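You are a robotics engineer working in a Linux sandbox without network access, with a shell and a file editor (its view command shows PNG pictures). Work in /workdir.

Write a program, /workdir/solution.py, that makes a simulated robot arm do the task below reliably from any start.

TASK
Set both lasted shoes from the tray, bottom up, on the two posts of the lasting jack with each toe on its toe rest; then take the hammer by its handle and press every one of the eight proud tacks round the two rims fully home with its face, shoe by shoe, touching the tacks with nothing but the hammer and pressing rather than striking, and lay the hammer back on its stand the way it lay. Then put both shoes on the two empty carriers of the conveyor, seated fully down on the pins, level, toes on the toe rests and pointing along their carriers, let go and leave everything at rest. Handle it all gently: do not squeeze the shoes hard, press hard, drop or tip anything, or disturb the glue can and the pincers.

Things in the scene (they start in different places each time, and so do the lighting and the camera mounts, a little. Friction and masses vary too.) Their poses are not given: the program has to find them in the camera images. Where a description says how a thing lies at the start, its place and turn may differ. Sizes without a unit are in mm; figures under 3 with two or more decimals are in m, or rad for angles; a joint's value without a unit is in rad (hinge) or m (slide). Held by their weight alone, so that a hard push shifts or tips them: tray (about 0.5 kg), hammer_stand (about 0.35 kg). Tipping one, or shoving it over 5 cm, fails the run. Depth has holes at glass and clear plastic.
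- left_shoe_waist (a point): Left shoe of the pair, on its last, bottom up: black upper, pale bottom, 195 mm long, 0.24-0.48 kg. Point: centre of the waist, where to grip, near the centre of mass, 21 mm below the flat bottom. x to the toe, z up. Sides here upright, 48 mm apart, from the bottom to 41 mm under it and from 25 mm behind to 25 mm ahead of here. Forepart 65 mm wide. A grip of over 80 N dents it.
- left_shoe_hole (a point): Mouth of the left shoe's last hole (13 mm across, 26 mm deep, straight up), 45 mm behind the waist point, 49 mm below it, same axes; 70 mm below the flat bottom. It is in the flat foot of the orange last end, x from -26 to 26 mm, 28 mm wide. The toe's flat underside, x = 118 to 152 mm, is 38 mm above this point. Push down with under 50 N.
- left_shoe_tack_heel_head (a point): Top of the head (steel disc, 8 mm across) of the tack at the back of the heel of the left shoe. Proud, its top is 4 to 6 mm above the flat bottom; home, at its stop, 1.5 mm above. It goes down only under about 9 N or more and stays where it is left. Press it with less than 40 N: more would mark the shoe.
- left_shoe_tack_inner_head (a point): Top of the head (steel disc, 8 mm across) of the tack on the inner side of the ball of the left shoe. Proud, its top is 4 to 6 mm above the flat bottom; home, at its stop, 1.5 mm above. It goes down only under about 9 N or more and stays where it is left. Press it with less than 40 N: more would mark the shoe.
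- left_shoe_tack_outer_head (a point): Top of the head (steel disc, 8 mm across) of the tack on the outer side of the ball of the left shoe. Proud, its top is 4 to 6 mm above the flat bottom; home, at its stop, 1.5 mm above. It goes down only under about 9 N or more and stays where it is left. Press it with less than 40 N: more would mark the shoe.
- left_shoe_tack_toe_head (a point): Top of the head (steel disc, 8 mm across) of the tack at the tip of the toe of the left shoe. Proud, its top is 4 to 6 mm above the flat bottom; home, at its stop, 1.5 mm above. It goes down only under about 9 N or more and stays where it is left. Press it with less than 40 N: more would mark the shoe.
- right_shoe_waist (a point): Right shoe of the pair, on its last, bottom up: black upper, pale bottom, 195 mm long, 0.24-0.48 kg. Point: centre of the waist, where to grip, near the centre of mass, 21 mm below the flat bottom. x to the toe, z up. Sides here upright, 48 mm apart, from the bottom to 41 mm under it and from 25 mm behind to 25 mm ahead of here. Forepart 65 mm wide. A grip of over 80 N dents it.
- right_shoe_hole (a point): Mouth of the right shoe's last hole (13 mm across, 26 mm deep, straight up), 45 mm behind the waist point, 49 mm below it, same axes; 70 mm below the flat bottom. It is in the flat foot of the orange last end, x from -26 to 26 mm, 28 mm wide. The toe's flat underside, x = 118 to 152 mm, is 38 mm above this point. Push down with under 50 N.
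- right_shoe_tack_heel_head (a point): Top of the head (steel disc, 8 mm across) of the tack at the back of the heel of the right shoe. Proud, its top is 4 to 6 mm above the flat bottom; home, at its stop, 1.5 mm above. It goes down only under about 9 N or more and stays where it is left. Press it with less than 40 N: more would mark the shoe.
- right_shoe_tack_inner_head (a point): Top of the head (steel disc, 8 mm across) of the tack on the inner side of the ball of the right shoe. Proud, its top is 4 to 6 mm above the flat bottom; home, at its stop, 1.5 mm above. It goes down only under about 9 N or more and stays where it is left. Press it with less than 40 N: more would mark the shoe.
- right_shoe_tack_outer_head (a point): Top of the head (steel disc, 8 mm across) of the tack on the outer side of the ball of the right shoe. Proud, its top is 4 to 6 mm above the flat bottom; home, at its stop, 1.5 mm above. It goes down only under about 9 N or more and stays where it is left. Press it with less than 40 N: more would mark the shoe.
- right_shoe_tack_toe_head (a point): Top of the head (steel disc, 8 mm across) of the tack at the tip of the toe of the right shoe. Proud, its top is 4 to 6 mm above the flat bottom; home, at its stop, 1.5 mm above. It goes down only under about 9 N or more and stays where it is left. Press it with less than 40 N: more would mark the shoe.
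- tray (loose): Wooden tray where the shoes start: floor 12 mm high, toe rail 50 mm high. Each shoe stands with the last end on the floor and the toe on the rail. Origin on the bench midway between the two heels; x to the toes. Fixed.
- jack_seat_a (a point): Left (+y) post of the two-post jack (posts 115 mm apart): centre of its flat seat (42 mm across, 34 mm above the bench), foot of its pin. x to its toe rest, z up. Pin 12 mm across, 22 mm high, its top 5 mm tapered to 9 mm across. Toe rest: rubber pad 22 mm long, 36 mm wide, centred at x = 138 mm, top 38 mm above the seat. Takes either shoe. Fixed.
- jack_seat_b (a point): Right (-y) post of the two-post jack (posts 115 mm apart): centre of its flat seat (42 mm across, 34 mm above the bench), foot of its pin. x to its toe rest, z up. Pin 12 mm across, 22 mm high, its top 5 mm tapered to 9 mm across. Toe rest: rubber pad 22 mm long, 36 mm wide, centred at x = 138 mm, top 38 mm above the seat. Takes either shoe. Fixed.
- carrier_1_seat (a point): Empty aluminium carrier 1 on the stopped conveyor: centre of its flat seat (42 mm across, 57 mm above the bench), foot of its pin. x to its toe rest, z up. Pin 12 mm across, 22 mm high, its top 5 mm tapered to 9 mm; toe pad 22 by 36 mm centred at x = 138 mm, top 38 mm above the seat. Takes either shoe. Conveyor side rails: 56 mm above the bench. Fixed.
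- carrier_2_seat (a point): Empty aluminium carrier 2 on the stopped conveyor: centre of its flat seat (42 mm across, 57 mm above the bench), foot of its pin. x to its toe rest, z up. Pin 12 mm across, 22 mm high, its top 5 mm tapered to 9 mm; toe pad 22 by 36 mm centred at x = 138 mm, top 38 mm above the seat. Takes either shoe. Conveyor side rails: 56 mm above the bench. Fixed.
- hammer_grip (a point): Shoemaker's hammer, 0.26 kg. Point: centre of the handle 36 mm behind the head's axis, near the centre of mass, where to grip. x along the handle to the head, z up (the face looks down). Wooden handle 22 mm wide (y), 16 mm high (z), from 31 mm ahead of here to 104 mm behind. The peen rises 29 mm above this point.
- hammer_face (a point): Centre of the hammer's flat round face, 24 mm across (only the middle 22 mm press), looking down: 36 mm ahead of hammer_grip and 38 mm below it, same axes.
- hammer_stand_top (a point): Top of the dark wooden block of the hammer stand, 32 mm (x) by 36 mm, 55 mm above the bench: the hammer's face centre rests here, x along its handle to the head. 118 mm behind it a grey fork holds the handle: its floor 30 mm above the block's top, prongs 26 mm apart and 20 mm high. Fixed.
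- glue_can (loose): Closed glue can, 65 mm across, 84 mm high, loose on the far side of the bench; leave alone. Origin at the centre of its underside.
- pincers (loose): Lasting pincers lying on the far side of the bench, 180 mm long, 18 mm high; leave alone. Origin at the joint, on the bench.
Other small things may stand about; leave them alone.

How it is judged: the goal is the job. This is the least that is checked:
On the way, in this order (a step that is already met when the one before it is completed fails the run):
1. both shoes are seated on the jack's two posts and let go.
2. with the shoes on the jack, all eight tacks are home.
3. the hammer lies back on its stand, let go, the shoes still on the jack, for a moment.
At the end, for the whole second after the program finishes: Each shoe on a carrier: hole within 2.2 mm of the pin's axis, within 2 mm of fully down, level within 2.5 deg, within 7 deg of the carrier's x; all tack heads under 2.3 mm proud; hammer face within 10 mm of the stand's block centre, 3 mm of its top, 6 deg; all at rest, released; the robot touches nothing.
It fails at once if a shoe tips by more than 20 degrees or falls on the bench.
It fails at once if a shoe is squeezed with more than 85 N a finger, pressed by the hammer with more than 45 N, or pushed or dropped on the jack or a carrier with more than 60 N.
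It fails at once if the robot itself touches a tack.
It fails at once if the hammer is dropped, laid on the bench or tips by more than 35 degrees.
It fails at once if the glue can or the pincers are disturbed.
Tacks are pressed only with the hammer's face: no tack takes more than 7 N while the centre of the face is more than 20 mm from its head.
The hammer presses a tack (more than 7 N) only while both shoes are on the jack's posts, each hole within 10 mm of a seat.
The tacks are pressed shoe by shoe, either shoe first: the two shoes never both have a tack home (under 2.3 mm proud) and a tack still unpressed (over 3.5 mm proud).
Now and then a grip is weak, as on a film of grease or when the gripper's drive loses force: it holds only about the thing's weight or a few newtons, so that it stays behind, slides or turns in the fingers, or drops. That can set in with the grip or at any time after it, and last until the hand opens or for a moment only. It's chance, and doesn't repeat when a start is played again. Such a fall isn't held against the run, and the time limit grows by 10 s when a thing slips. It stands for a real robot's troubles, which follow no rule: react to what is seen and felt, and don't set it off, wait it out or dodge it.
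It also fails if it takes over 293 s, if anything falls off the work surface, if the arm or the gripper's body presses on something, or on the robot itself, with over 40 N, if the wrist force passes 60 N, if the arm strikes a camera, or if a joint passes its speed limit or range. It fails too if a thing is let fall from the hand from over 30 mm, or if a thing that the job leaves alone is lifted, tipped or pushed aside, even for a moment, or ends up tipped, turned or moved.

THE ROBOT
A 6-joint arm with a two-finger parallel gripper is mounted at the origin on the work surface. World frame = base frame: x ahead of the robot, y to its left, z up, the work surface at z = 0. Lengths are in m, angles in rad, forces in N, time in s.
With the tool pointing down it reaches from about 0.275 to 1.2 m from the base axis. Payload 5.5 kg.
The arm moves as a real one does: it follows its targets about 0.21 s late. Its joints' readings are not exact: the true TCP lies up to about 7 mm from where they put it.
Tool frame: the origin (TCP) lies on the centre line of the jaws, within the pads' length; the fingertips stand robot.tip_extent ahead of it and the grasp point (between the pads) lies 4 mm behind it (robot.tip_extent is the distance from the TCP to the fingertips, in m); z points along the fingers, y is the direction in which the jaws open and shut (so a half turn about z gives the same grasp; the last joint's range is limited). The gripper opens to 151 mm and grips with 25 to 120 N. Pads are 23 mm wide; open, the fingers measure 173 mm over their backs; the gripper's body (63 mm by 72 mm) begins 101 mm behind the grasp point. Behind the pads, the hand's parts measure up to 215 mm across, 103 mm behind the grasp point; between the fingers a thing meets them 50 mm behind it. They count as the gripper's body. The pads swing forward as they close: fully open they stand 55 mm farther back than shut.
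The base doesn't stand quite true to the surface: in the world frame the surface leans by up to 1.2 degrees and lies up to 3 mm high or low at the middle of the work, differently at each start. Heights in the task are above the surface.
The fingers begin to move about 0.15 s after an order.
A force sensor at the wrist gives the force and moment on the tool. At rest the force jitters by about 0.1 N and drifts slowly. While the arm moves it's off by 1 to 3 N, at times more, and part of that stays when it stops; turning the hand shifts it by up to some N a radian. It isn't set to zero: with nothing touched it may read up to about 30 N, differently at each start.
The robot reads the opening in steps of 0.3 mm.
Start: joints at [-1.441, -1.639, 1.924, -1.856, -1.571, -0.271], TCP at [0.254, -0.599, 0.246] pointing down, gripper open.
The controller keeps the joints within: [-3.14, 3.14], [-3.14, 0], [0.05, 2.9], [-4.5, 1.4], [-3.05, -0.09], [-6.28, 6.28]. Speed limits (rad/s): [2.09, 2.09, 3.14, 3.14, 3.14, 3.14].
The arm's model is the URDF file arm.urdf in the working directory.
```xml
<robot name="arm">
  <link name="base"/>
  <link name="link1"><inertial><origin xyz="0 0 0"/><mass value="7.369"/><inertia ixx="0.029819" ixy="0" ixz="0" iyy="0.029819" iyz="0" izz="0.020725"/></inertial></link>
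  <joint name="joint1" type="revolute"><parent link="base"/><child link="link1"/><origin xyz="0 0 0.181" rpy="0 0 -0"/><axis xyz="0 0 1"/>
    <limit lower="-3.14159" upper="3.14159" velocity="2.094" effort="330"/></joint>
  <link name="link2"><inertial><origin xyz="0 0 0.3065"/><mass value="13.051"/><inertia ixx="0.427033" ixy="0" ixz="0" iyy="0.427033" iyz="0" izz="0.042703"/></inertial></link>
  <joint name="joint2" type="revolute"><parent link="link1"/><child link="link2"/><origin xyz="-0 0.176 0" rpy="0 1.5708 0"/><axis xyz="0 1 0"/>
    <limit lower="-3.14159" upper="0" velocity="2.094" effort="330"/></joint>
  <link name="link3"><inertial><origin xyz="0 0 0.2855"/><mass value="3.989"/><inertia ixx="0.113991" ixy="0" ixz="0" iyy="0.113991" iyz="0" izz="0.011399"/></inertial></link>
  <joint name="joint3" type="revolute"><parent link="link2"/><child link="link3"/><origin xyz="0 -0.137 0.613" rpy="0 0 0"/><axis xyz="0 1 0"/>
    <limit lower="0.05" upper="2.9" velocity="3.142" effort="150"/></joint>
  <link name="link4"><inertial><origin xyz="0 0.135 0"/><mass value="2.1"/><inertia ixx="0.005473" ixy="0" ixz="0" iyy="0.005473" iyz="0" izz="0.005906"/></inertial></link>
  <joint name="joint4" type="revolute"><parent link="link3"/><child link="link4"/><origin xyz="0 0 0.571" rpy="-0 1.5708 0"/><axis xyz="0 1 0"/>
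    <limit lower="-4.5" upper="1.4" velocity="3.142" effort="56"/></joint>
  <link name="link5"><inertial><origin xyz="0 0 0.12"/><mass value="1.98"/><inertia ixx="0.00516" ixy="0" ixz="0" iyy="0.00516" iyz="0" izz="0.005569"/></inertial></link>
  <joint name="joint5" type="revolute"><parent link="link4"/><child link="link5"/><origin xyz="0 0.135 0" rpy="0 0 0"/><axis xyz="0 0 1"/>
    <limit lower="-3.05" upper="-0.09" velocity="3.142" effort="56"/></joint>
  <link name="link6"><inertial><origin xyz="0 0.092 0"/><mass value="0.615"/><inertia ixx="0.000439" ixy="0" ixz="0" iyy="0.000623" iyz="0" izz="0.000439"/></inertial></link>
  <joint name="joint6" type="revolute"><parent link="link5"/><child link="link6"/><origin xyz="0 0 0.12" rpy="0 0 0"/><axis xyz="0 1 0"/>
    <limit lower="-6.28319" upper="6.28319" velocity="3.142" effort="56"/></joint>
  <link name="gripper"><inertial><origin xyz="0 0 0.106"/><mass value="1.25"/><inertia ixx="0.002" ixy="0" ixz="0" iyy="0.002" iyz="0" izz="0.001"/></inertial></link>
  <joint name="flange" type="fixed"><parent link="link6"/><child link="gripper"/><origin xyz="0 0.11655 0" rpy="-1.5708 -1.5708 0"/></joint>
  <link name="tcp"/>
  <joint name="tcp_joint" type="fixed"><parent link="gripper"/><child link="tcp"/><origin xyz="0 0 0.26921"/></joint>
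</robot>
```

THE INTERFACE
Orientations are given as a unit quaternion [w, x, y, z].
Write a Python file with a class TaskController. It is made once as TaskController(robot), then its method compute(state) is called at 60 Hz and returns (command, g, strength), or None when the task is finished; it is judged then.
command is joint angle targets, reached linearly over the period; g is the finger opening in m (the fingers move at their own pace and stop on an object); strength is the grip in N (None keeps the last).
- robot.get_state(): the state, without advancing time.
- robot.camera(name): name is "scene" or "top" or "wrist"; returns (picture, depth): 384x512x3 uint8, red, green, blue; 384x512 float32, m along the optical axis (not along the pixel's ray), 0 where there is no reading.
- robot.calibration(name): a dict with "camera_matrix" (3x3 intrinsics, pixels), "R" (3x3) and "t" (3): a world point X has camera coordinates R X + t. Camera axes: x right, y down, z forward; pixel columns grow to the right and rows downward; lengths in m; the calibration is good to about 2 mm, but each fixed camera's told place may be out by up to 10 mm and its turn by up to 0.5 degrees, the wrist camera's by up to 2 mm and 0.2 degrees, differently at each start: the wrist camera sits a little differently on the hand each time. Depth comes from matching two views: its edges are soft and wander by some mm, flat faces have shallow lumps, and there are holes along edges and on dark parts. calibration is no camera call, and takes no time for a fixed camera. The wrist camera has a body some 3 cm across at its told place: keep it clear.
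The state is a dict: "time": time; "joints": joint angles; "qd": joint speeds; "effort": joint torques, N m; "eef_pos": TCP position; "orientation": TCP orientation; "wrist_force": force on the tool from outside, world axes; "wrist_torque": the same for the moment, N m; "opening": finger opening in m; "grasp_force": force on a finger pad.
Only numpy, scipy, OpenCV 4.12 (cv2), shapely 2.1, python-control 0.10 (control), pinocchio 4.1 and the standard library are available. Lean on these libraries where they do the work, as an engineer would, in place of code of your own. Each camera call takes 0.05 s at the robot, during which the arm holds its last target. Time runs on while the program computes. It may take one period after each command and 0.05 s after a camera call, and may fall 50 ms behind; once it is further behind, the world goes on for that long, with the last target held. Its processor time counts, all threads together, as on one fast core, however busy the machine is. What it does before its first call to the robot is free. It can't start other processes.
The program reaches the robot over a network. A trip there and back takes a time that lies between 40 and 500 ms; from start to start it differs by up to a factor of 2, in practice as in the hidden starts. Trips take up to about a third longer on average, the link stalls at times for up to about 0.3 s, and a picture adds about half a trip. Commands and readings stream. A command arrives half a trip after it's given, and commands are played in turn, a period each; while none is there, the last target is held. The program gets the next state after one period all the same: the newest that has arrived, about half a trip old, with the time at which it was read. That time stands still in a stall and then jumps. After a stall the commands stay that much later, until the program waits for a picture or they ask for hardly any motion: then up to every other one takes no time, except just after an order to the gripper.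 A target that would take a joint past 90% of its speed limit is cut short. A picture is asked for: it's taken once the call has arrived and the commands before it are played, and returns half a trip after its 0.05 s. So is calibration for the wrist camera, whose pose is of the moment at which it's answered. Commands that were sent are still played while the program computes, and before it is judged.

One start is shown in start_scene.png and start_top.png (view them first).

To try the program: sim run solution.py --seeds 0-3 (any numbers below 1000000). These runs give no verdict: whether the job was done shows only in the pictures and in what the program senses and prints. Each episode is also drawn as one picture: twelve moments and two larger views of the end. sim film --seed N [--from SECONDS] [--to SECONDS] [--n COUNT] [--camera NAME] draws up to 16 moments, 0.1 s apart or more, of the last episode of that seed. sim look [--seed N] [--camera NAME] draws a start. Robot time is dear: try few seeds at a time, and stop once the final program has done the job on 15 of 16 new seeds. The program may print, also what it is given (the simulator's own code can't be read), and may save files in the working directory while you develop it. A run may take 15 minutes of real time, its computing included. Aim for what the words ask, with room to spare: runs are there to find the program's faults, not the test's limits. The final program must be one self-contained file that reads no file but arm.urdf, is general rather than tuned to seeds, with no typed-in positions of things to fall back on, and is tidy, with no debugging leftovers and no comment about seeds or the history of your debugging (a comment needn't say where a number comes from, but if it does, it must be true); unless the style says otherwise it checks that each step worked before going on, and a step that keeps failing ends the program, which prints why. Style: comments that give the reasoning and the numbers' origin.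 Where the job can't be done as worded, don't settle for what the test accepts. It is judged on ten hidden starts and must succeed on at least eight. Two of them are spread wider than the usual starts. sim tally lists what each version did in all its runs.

View /workdir/start_scene.png

View /workdir/start_top.png

```bash
cd /workdir; ls -la; sim --help; sim run --help; sim look --help; sim film --help; nproc; python -c "import matplotlib; print(matplotlib.__version__)"; python --version
```

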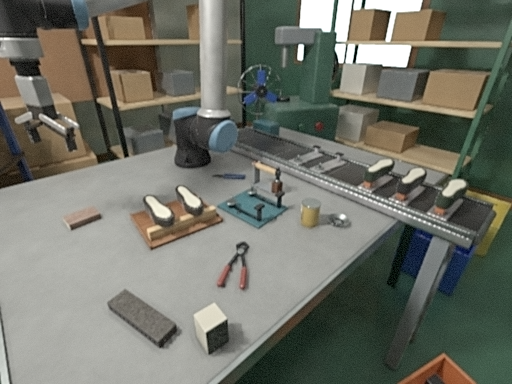

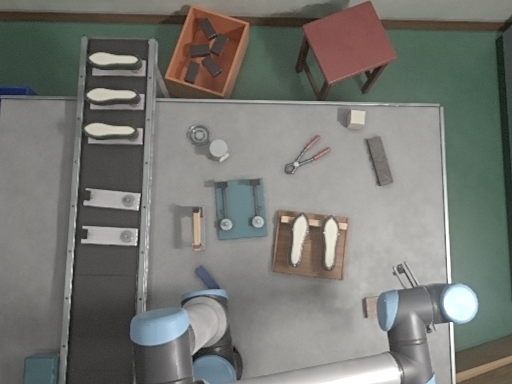

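```text
total 572
drwxr-xr-x  3 agent agent   4096 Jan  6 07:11 .
drwxr-xr-x 23 root  root    4096 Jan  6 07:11 ..
-rw-r--r--  1 agent agent   2863 Jan  1  1970 arm.urdf
drwxr-xr-x  2 agent agent   4096 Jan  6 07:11 pics
-rw-r--r--  1 agent agent 313019 Jan  1  1970 start_scene.png
-rw-r--r--  1 agent agent 249857 Jan  1  1970 start_top.png
usage: sim [-h] {run,look,film,tally} ...

positional arguments:
  {run,look,film,tally}

options:
  -h, --help            show this help message and exit
usage: sim run [-h] [--seeds SEEDS] [--film] program

positional arguments:
  program

options:
  -h, --help     show this help message and exit
  --seeds SEEDS
  --film
usage: sim look [-h] [--seed SEED] [--camera CAMERA]

options:
  -h, --help       show this help message and exit
  --seed SEED
  --camera CAMERA
usage: sim film [-h] [--seed SEED] [--from START] [--to STOP] [--n N]
                [--camera CAMERA]

options:
  -h, --help       show this help message and exit
  --seed SEED
  --from START
  --to STOP
  --n N
  --camera CAMERA
4
3.11.2
Python 3.13.15
```

```bash
cd /workdir; ls pics; for s in 1 2 3 4 5 6; do sim look --seed $s --camera top; done; sim look --seed 1 --camera wrist; ls pics; sim tally
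```

```text
picture: /workdir/pics/look_1.png
picture: /workdir/pics/look_2.png
picture: /workdir/pics/look_3.png
picture: /workdir/pics/look_4.png
picture: /workdir/pics/look_5.png
picture: /workdir/pics/look_6.png
picture: /workdir/pics/look_7.png
look_1.png
look_2.png
look_3.png
look_4.png
look_5.png
look_6.png
look_7.png
no runs yet
```

```bash
cd /workdir; python -c "
import cv2,numpy as np
im=[cv2.imread(f'pics/look_{i}.png') for i in range(1,8)]
print([i.shape for i in im])
cv2.imwrite('m.png',np.vstack([np.hstack(im[:3]),np.hstack(im[3:6])]))"
```

View /workdir/m.png

View /workdir/pics/look_7.png

```text
[(384, 512, 3), (384, 512, 3), (384, 512, 3), (384, 512, 3), (384, 512, 3), (384, 512, 3), (384, 512, 3)]
```

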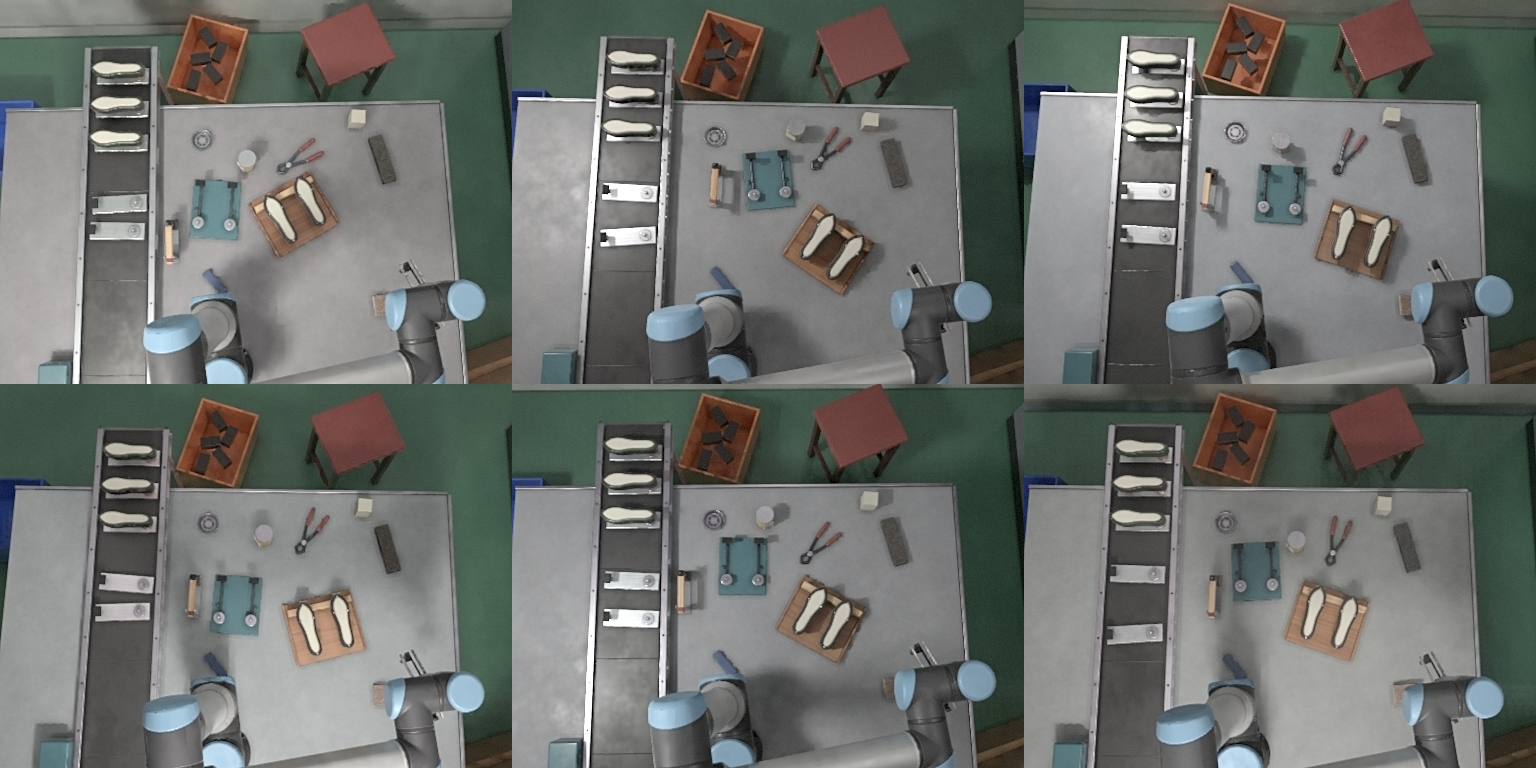

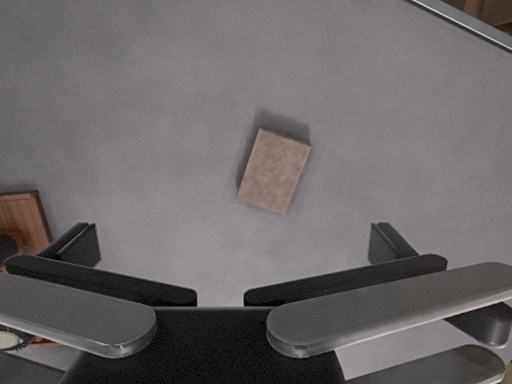

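```bash
cd /workdir; mkdir -p d; cat > p0.py <<'E'
import numpy as np, pickle
np.set_printoptions(precision=4,suppress=True)
class TaskController:
    def __init__(s,robot):
        s.r=robot; s.n=0
        print([a for a in dir(robot) if not a.startswith('_')], robot.tip_extent)
    def compute(s,st):
        s.n+=1
        if s.n==1:
            print(st); s.q=np.array(st['joints'])
            D={'st':st}
            for c in ['top','scene','wrist']:
                D[c]=(*s.r.camera(c),s.r.calibration(c)); print(c,D[c][2],s.r.get_state()['time'])
            pickle.dump(D,open('d/p0.pkl','wb'))
        if s.n%10==0: print(s.n,st['time'],st['opening'],st['wrist_force'],s.r.tip_extent,st['eef_pos'])
        if s.n>150: return None
        return s.q,0.0 if s.n>30 else .151,40
E
sim run p0.py --seeds 1; cat arm.urdf | head -5
```

```text
seed 1: ran (4.61 s)
  peaks (forces smoothed over 0.04 s; joint_speed as a share of its limit): {'wrist_N': 0.22, 'joint_speed': 0.0}
  printed:
    ['IKError', 'calibration', 'camera', 'get_state', 'tip_extent'] 0.014
    {'time': 0.0, 'joints': array([-1.441 , -1.6387,  1.9242, -1.8563, -1.5708, -0.271 ]), 'qd': array([-0.0001,  0.0004, -0.0012,  0.0002,  0.0015,  0.001 ]), 'effort': array([  0.714 , -40.1551, -47.0641,  -4.5673,   0.1053,   0.0614]), 'eef_pos': array([ 0.2536, -0.5985,  0.246 ]), 'orientation': array([ 0.    ,  0.8337, -0.5522,  0.    ]), 'wrist_force': array([  2.1254, -13.4142,  -6.1023]), 'wrist_torque': array([0.0382, 0.0047, 0.0139]), 'grasp_force': 0.0, 'opening': 0.150696}
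    top {'camera_matrix': array([[517.0433,   0.    , 251.8837],
           [  0.    , 517.0433, 193.7559],
           [  0.    ,   0.    ,   1.    ]]), 'R': array([[-0.0199, -0.9998, -0.007 ],
           [-0.9879,  0.0207, -0.1539],
           [ 0.154 ,  0.0038, -0.9881]]), 't': array([-0.0728,  0.6065,  1.8215])} 0.1667
    scene {'camera_matrix': array([[278.4503,   0.    , 255.5144],
           [  0.    , 278.4503, 190.9288],
           [  0.    ,   0.    ,   1.    ]]), 'R': array([[ 0.7042,  0.71  , -0.0026],
           [ 0.3194, -0.3201, -0.8919],
           [-0.6341,  0.6273, -0.4521]]), 't': array([-0.3576, -0.156 ,  1.467 ])} 0.375
    wrist {'camera_matrix': array([[331.8417,   0.    , 256.8433],
           [  0.    , 331.8417, 190.7914],
           [  0.    ,   0.    ,   1.    ]]), 'R': array([[-0.9211, -0.3894,  0.    ],
           [-0.37  ,  0.875 ,  0.3121],
           [-0.1216,  0.2875, -0.95  ]]), 't': array([-0.0117,  0.5552,  0.6621])} 0.7
    10 0.85 0.150696 [  2.0909 -13.3396  -5.9363] 0.014 [ 0.2536 -0.5985  0.246 ]
    20 1.0167 0.150696 [  2.1745 -13.3202  -6.0081] 0.014 [ 0.2536 -0.5985  0.246 ]
    30 1.1833 0.150696 [  2.1086 -13.2591  -5.9725] 0.014 [ 0.2536 -0.5985  0.246 ]
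    40 1.35 0.150696 [  2.1579 -13.4837  -6.1167] 0.014 [ 0.2536 -0.5985  0.246 ]
    50 1.5167 0.145392 [  2.0004 -13.3346  -6.0458] 0.014 [ 0.2536 -0.5985  0.246 ]
    60 1.6833 0.122928 [  2.1526 -13.4638  -6.0535] 0.014 [ 0.2536 -0.5985  0.246 ]
    70 1.85 0.091416 [  2.2343 -13.3228  -5.9125] 0.014 [ 0.2536 -0.5985  0.246 ]
    80 2.0167 0.063024 [  2.2263 -13.3103  -6.1035] 0.014 [ 0.2536 -0.5985  0.246 ]
    90 2.1833 0.036504 [  2.147  -13.2698  -6.2481] 0.014 [ 0.2536 -0.5985  0.246 ]
    100 2.35 0.009984 [  2.2289 -13.4626  -6.0984] 0.014 [ 0.2536 -0.5985  0.246 ]
    110 2.5167 0.0 [  2.1078 -13.4847  -6.0219] 0.014 [ 0.2536 -0.5985  0.246 ]
    120 2.6833 0.0 [  2.3742 -13.3846  -6.0098] 0.014 [ 0.2536 -0.5985  0.246 ]
    130 2.85 0.0 [  2.3329 -13.3459  -5.879 ] 0.014 [ 0.2536 -0.5985  0.246 ]
    140 3.0167 0.0 [  2.2522 -13.2453  -6.0768] 0.014 [ 0.2536 -0.5985  0.246 ]
    150 3.1833 0.0 [  2.2105 -13.1931  -5.9644] 0.014 [ 0.2536 -0.5985  0.246 ]
seed 1 drawn, picture: /workdir/pics/film_1_1.png
1 run
<robot name="arm">
  <link name="base"/>
  <link name="link1"><inertial><origin xyz="0 0 0"/><mass value="7.369"/><inertia ixx="0.029819" ixy="0" ixz="0" iyy="0.029819" iyz="0" izz="0.020725"/></inertial></link>
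  <joint name="joint1" type="revolute"><parent link="base"/><child link="link1"/><origin xyz="0 0 0.181" rpy="0 0 -0"/><axis xyz="0 0 1"/>
    <limit lower="-3.14159" upper="3.14159" velocity="2.094" effort="330"/></joint>
```

```bash
cd /workdir; cat > v.py <<'E'
import numpy as np,pickle,cv2
import matplotlib; matplotlib.use('Agg'); import matplotlib.pyplot as plt
from scipy.spatial.transform import Rotation as Rot
np.set_printoptions(precision=4,suppress=True,linewidth=160)
def cloud(d,c):
    K=c['camera_matrix'];v,u=np.mgrid[:384,:512]
    P=np.stack([(u-K[0,2])/K[0,0]*d,(v-K[1,2])/K[1,1]*d,d],-1)
    return (P-c['t'])@c['R']
E
python -c "
from v import *
D=pickle.load(open('d/p0.pkl','rb'))
st=D['st'];R=Rot.from_quat(np.roll(st['orientation'],-1)).as_matrix();c=D['wrist'][2]
print(R);print('cam in tool',R.T@(-c['R'].T@c['t']-st['eef_pos']));print(R.T@c['R'].T)
for n in ['top','scene']: c=D[n][2];print(-c['R'].T@c['t'])
f,a=plt.subplots(2,2,figsize=(18,13))
for ax,n in zip(a.flat,['top','scene','wrist']):
    im,d,c=D[n];P=cloud(d,c);z=np.where(d>0,P[...,2],np.nan);ax.imshow(z,vmin=-.02,vmax=.13,cmap='turbo')
a[1,1].imshow(D['top'][0][120:300,60:380])
plt.tight_layout();plt.savefig('m.png',dpi=90)"
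```

View /workdir/m.png

```text
[[ 0.3902 -0.9208 -0.    ]
 [-0.9208 -0.3902 -0.    ]
 [ 0.      0.     -1.    ]]
cam in tool [ 0.084   0.0122 -0.2097]
[[-0.0008 -0.95   -0.3121]
 [ 1.     -0.0007 -0.0002]
 [-0.     -0.3121  0.95  ]]
[ 0.3171 -0.0923  1.8926]
[ 1.2318 -0.7163  0.5232]
```

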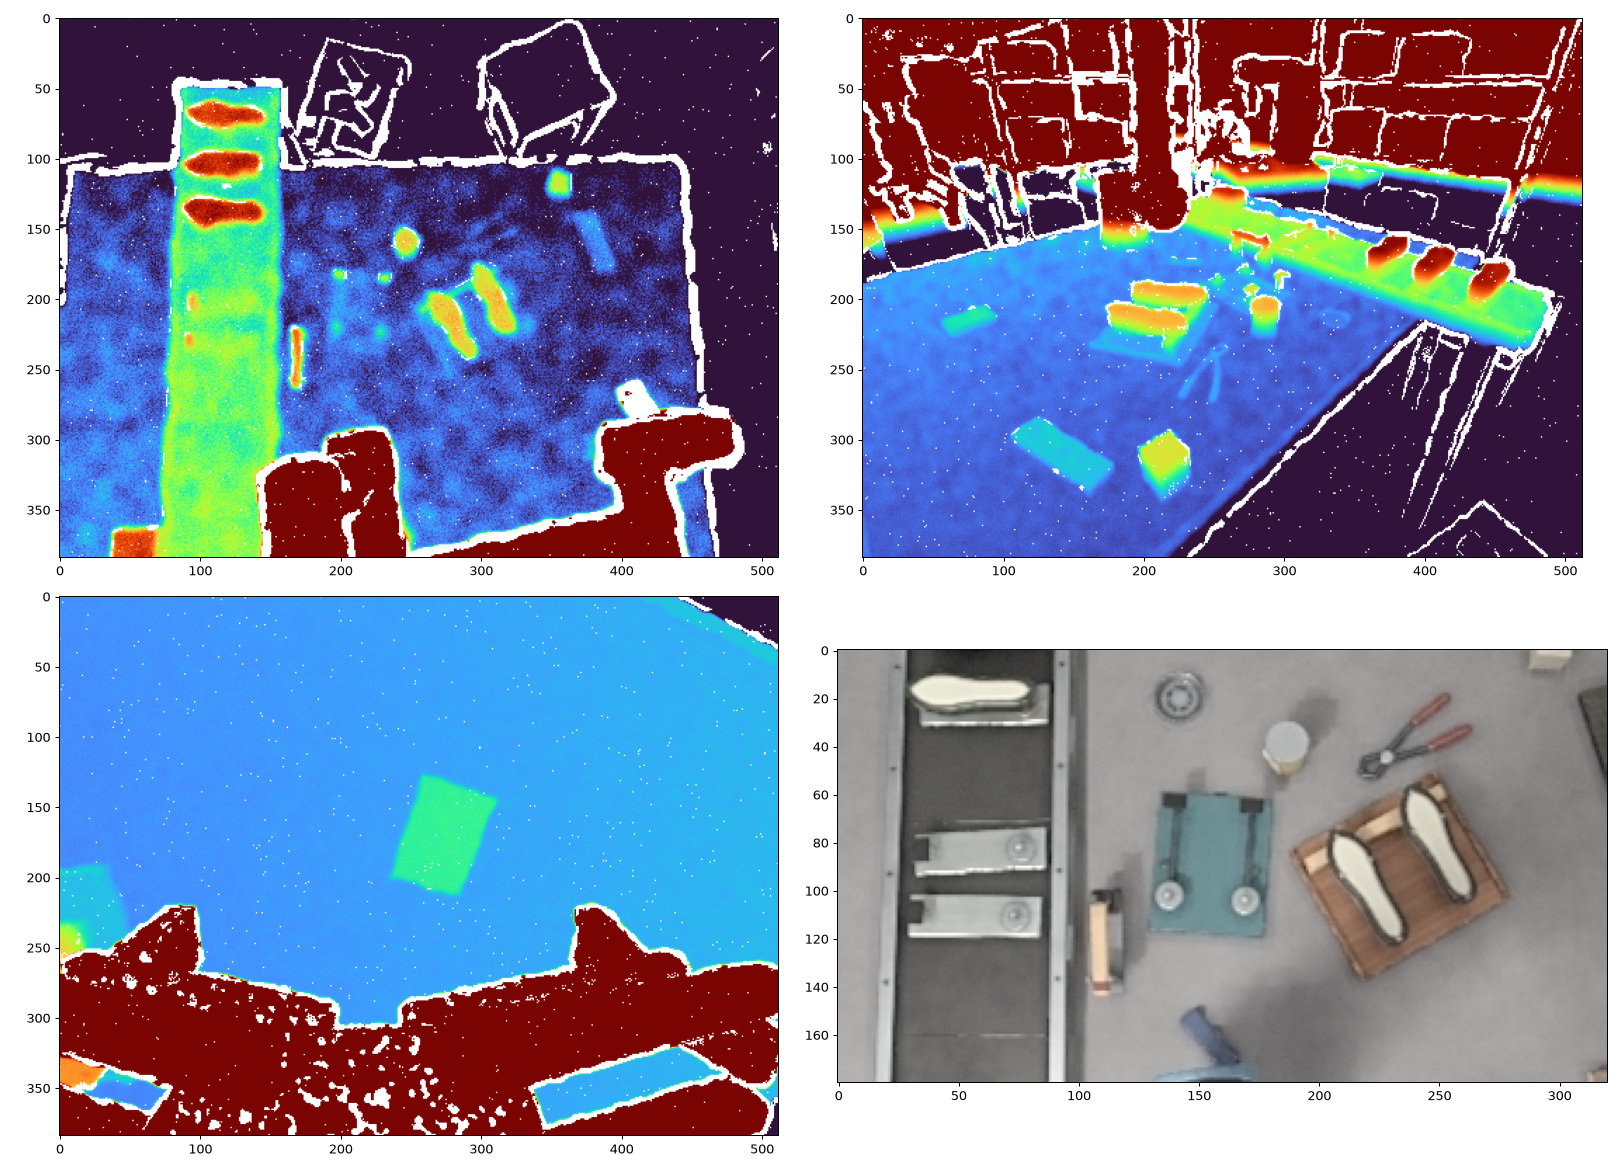

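```bash
cd /workdir; python -c "
from v import *
D=pickle.load(open('d/p0.pkl','rb'))
im,d,c=D['top']
def hit(u,v,z):
    r=c['R'].T@np.linalg.solve(c['camera_matrix'],[u,v,1]);o=-c['R'].T@c['t'];return o+r*(z-o[2])/r[2]
for n,(u,v,z) in dict(s1=(280,219,.082),s2=(310,200,.082),ja=(198,222,.034),jb=(230,224,.034),pa=(200,182,.07),ham=(169,240,.1),c1=(135,202,.057),c2=(134,230,.057)).items(): print(n,hit(u,v,z))
"
cat > base.py <<'E'
import numpy as np, pickle, pinocchio as pin
from scipy.spatial.transform import Rotation as Rot, Slerp
np.set_printoptions(precision=4,suppress=True,linewidth=160)
def down(yaw): return Rot.from_euler('z',yaw).as_matrix()@np.diag([1.,-1,-1])
class Base:
    def __init__(s,robot):
        s.r=robot; s.m=pin.buildModelFromUrdf('arm.urdf'); s.d=s.m.createData(); s.f=s.m.getFrameId('tcp')
        s.gen=None; s.g=.151; s.str=40; s.D={}; s.log=[]
    def fk(s,q):
        pin.framesForwardKinematics(s.m,s.d,q); T=s.d.oMf[s.f]; return T.translation.copy(),T.rotation.copy()
    def ik(s,p,R,q):
        q=q.copy()
        for i in range(20):
            p0,R0=s.fk(q); e=np.r_[p-p0,pin.log3(R@R0.T)]
            if np.abs(e).max()<1e-7: break
            q+=np.linalg.solve(pin.computeFrameJacobian(s.m,s.d,q,s.f,pin.LOCAL_WORLD_ALIGNED),e)
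        return q
    def move(s,p,R=None,T=None):
        p0,R0=s.fk(s.q); R=R0 if R is None else R; w=pin.log3(R@R0.T); p=np.array(p)
        T=T or max(.5,np.linalg.norm(p-p0)/.25,np.linalg.norm(w)/1.0); n=int(T*60)
        for i in range(1,n+1):
            u=i/n;u=u**3*(10-15*u+6*u*u); s.q=s.ik(p0+u*(p-p0),pin.exp3(w*u)@R0,s.q); yield
    def wait(s,T):
        for i in range(int(T*60)): yield
    def snap(s,n,cam='wrist'):
        s.D[n]=(*s.r.camera(cam),s.r.calibration(cam),s.r.get_state())
    def compute(s,st):
        s.st=st
        if s.gen is None: s.q=np.array(st['joints']); s.gen=s.run()
        try: next(s.gen)
        except StopIteration:
            s.D['log']=np.array(s.log); pickle.dump(s.D,open(s.out,'wb')); return None
        s.log.append(np.r_[st['time'],s.fk(s.q)[0],st['eef_pos'],st['wrist_force'],st['wrist_torque'],st['opening'],st['grasp_force']])
        return s.q,s.g,s.str
E
cat base.py > p1.py; cat >> p1.py <<'E'
class TaskController(Base):
    out='d/p1.pkl'
    def run(s):
        s.snap('top','top')
        for n,p,y in [('tray',(.52,-.24,.25),.45),('s1',(.5,-.19,.13),.45),('jack',(.52,.05,.2),0),('ja',(.52,.106,.13),0),('ja180',(.52,.106,.13),3.1),('ja90',(.52,.106,.15),1.57),('ham',(.43,.21,.17),0),('c1',(.55,.37,.15),1.57),('c2',(.46,.37,.15),1.57),('c',(.5,.37,.25),1.57)]:
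            yield from s.move(p,down(y)); yield from s.wait(.7); s.snap(n)
E
sim run p1.py --seeds 1
```

```text
s1 [ 0.5075 -0.1823  0.082 ]
s2 [ 0.5727 -0.2902  0.082 ]
ja [0.5077 0.1114 0.034 ]
jb [ 0.4981 -0.004   0.034 ]
pa [0.6477 0.0998 0.07  ]
ham [0.4404 0.205  0.1   ]
c1 [0.5821 0.3349 0.057 ]
c2 [0.4815 0.337  0.057 ]
seed 1: ran (24.32 s)
  peaks (forces smoothed over 0.04 s; joint_speed as a share of its limit): {'wrist_N': 3.21, 'joint_speed': 0.65}
seed 1 drawn, picture: /workdir/pics/film_2_1.png
1 run
```

```bash
cd /workdir; python -c "
from v import *
D=pickle.load(open('d/p1.pkl','rb'))
N=[n for n in D if n not in('top','log')]
for n in N:
    im,d,c,st=D[n];R=Rot.from_quat(np.roll(st['orientation'],-1)).as_matrix()
    print(n,R.T@(-c['R'].T@c['t']-st['eef_pos']),st['eef_pos'],st['wrist_force'],st['wrist_torque'])
N.remove('ja90')
cv2.imwrite('m.png',np.vstack([np.hstack([D[n][0][...,::-1] for n in N[i:i+3]]) for i in (0,3,6)]))
f,a=plt.subplots(3,3,figsize=(18,13))
for ax,n in zip(a.flat,N):
    im,d,c,st=D[n];P=cloud(d,c);z=np.where(d>0,P[...,2],np.nan);ax.imshow(z,vmin=-.02,vmax=.13,cmap='turbo')
plt.tight_layout();plt.savefig('m2.png',dpi=90)"
```

View /workdir/m.png

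View /workdir/m2.png

```text
tray [ 0.084   0.0122 -0.2097] [ 0.52 -0.24  0.25] [  2.0219 -12.112   -6.3705] [-0.0709  0.0789 -0.2167]
s1 [ 0.084   0.0122 -0.2097] [ 0.5  -0.19  0.13] [  2.3204 -12.2463  -6.1979] [-0.0733  0.0814 -0.211 ]
jack [ 0.084   0.0122 -0.2097] [0.52 0.05 0.2 ] [  1.9772 -12.5594  -6.129 ] [-0.0149  0.0798 -0.1876]
ja [ 0.084   0.0122 -0.2097] [0.52  0.106 0.13 ] [  2.5469 -12.5349  -5.9857] [-0.0186  0.0704 -0.1932]
ja180 [ 0.084   0.0122 -0.2097] [0.52  0.106 0.13 ] [  1.4144 -13.11    -6.0216] [-0.0725 -0.1127  0.1958]
ja90 [ 0.084   0.0122 -0.2097] [0.52  0.106 0.15 ] [  1.58   -11.8946  -6.1555] [-0.1362  0.0093 -0.0936]
ham [ 0.084   0.0122 -0.2097] [0.43 0.21 0.17] [  2.2171 -12.6079  -6.0176] [-0.008   0.0639 -0.1915]
c1 [ 0.084   0.0122 -0.2097] [0.55 0.37 0.15] [  1.8651 -12.3833  -6.0543] [-0.1383  0.0103 -0.0922]
c2 [ 0.084   0.0122 -0.2097] [0.46 0.37 0.15] [  1.7242 -12.249   -6.1791] [-0.1289  0.0127 -0.0896]
c [ 0.084   0.0122 -0.2097] [0.5  0.37 0.25] [  1.5953 -11.9768  -5.9574] [-0.1122  0.005  -0.0811]
```

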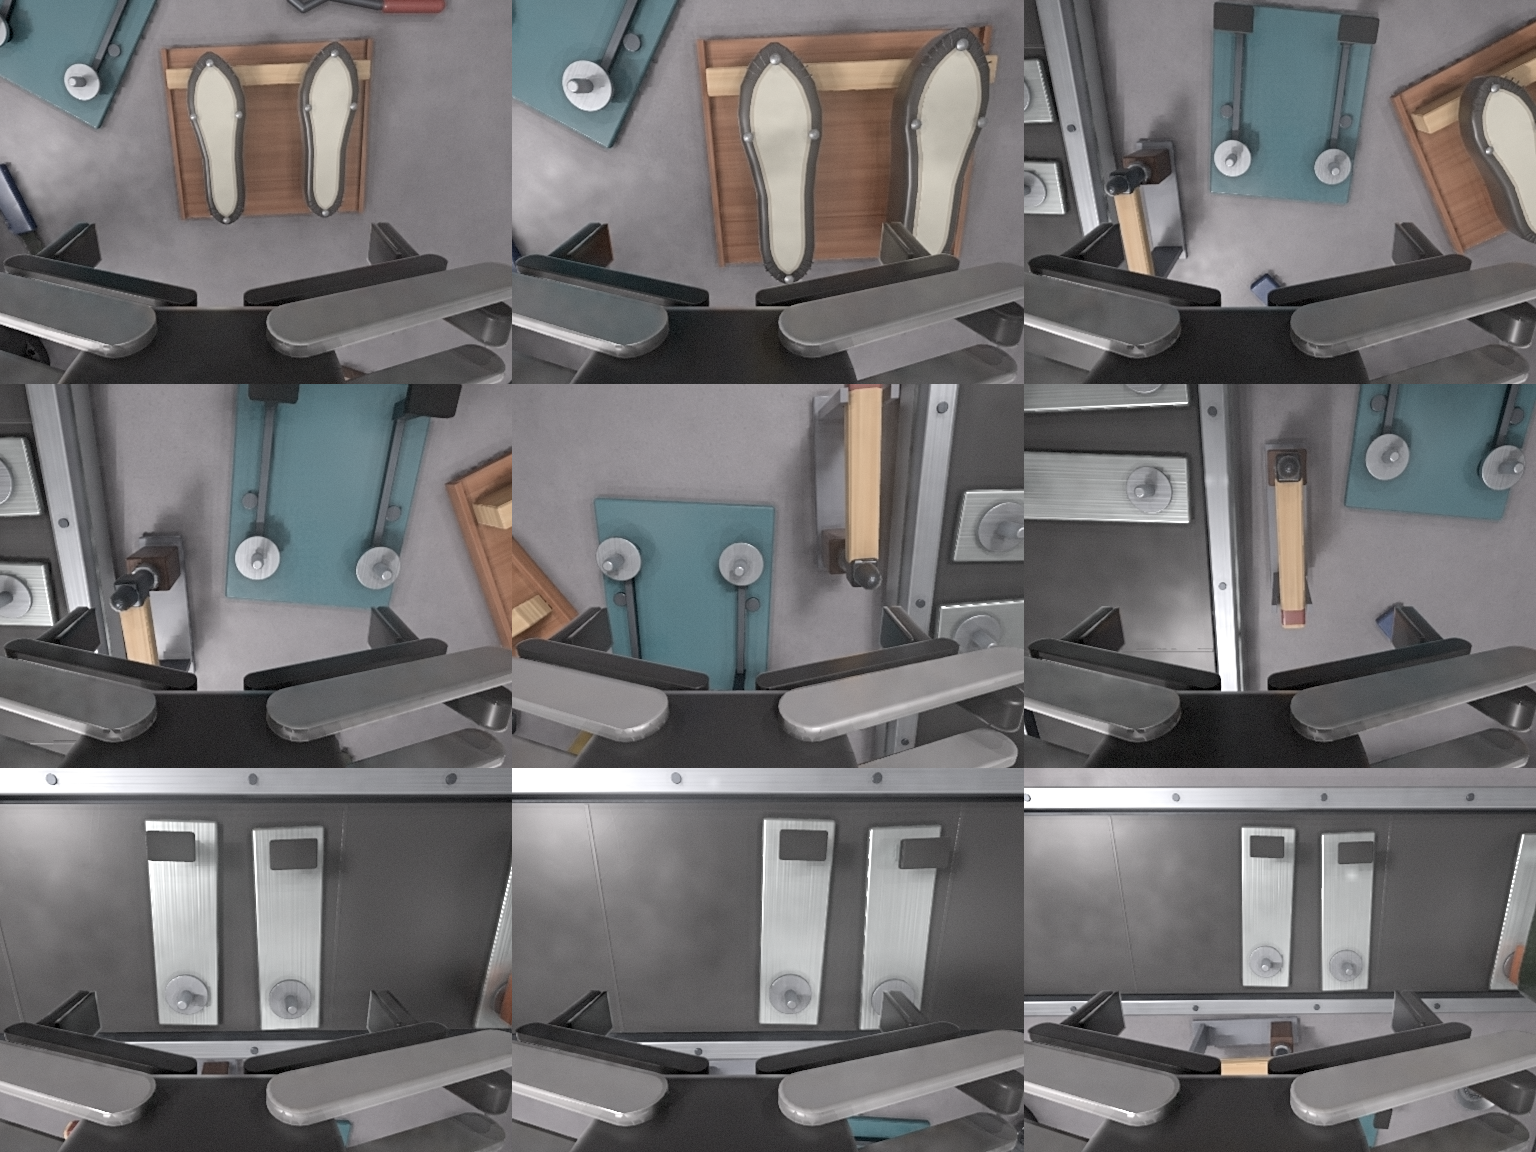

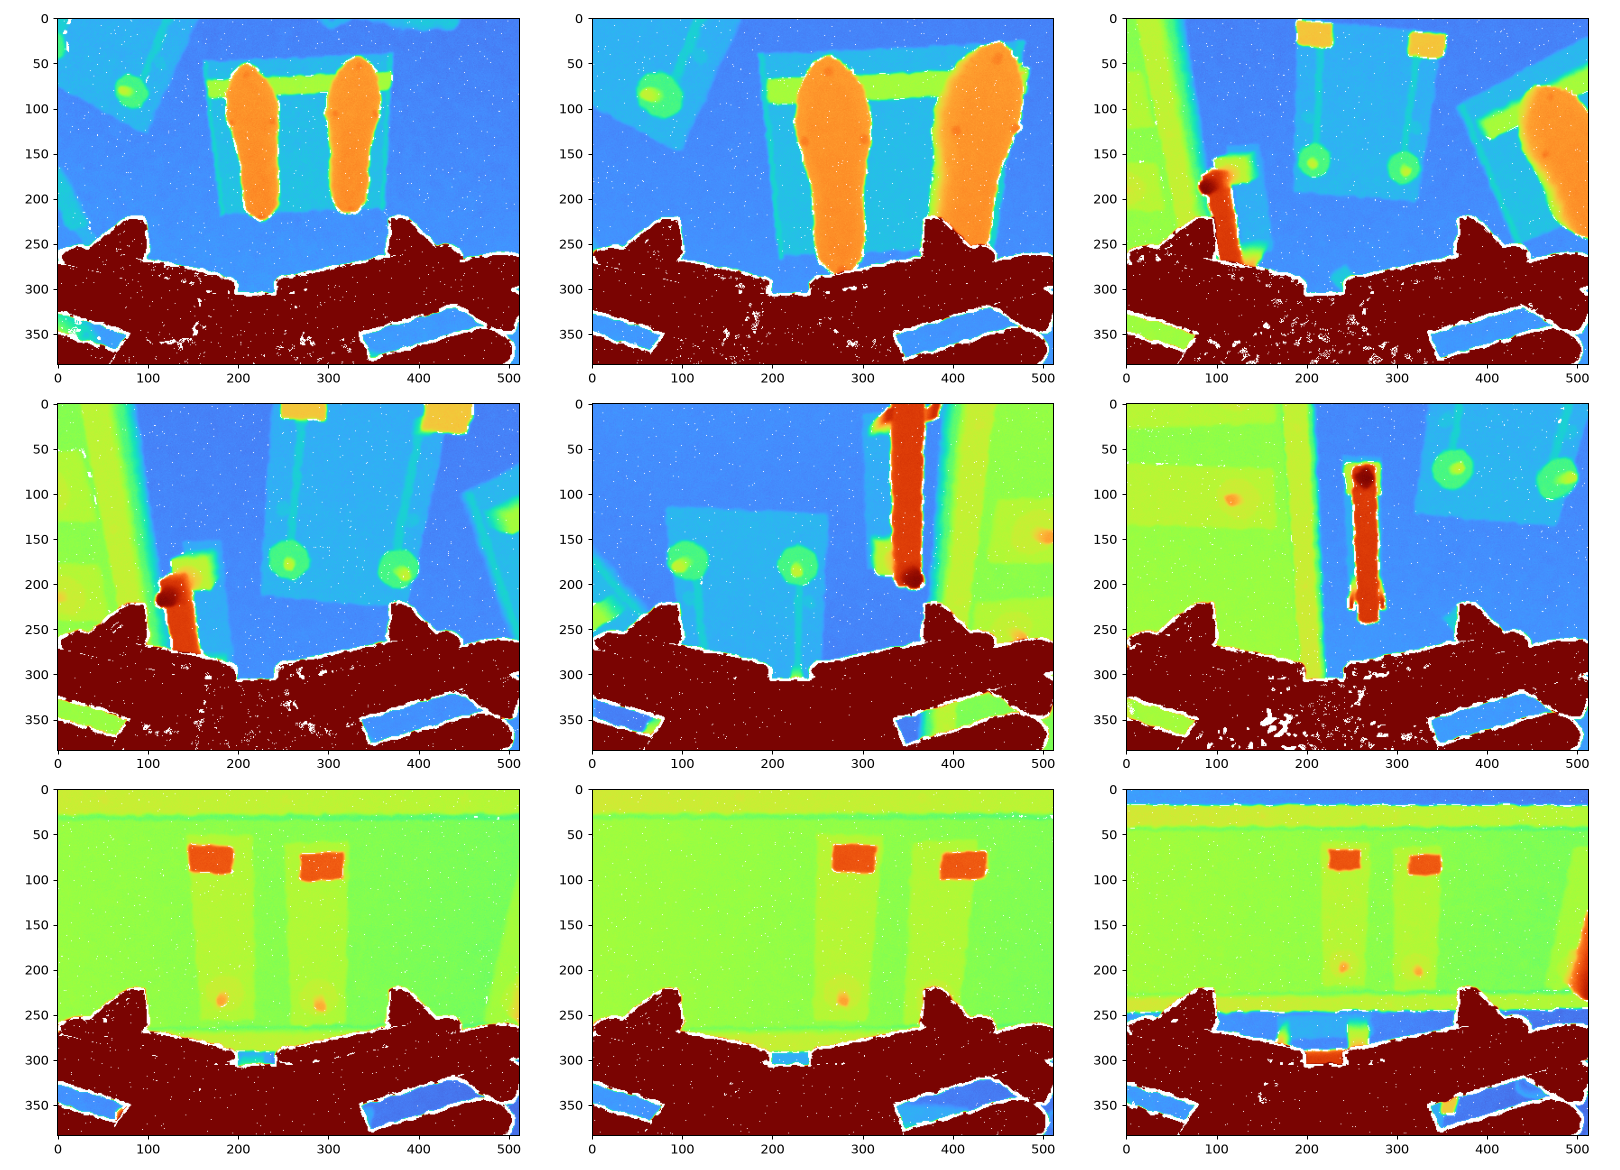

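```bash
cd /workdir; cat >> v.py <<'E'
def proj(X,c):
    P=X@c['R'].T+c['t'];P=P@c['camera_matrix'].T;return P[...,:2]/P[...,2:]
def bench(d,c):
    P=cloud(d,c)[d>0];P=P[np.abs(P[:,2])<.02]
    h,e=np.histogram(P[:,2],40);A=np.c_[P[:,:2],np.ones(len(P))];w=np.array([0,0,e[h.argmax()]])
    for t in (.006,.004,.003,.002,.0015,.0015):
        k=np.abs(A@w-P[:,2])<t;w=np.linalg.lstsq(A[k],P[k,2],rcond=None)[0]
    return w,np.std(A[k]@w-P[k,2])
def ortho(view,ctr,yaw,h,w,xs,ys,res=.00025):
    im,d,c=view[:3];x,y=np.meshgrid(np.arange(*xs,res),np.arange(*ys,res))
    X=ctr[0]+x*np.cos(yaw)-y*np.sin(yaw);Y=ctr[1]+x*np.sin(yaw)+y*np.cos(yaw);Z=w[0]*X+w[1]*Y+w[2]+h
    uv=proj(np.stack([X,Y,Z],-1),c).astype('f4');P=cloud(d,c);H=np.where(d>0,P[...,2]-P[...,0]*w[0]-P[...,1]*w[1]-w[2],np.nan).astype('f4')
    return cv2.remap(im,uv[...,0],uv[...,1],cv2.INTER_CUBIC),cv2.remap(H,uv[...,0],uv[...,1],cv2.INTER_NEAREST)
E
python -c "
from v import *
D=pickle.load(open('d/p1.pkl','rb'))
W={n:bench(*D[n][1:3]) for n in D if n!='log'}
for n in W:print(n,W[n])
f,a=plt.subplots(4,2,figsize=(20,16))
for i,(n,ctr,yaw,h,wn) in enumerate([('s1',(.5075,-.1823),.45,.082,'s1'),('ja',(.55,.111),0,.034,'ja'),('c1',(.582,.38),1.57,.057,'ham'),('ham',(.44,.205),0,.101,'ham')]):
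    im,H=ortho(D[n],ctr,yaw,h,W[wn][0],(-.11,.13),(-.05,.05))
    e=(-110,130,-50,50);a[i,0].imshow(im,extent=e,origin='lower');plt.colorbar(a[i,1].imshow(1e3*(H-h),extent=e,origin='lower',vmin=-8,vmax=[8,24,24,24][i],cmap='turbo'))
plt.tight_layout();plt.savefig('m.png',dpi=90)"
```

View /workdir/m.png

```text
top (array([-0.0076,  0.0027, -0.003 ]), np.float64(0.0008596488065691144))
tray (array([-0.0115, -0.0035,  0.0118]), np.float64(0.0007264933377360991))
s1 (array([-0.0113, -0.0032,  0.0115]), np.float64(0.0006731588203398442))
jack (array([-0.0108,  0.0002,  0.0119]), np.float64(0.0007102784597832909))
ja (array([-0.011 ,  0.0012,  0.0115]), np.float64(0.000674004395954454))
ja180 (array([-0.0091, -0.0005,  0.0107]), np.float64(0.0006805669926534477))
ja90 (array([-0.0107, -0.0007,  0.0116]), np.float64(0.0006874277382334332))
ham (array([-0.0114,  0.0024,  0.0119]), np.float64(0.0006913819134894917))
c1 (array([-0.0122,  0.0023,  0.0109]), np.float64(0.0006775708132970942))
c2 (array([-0.0121, -0.0064,  0.0123]), np.float64(0.0006990359154391957))
c (array([-0.0123,  0.0028,  0.0116]), np.float64(0.0007405117884704287))
```

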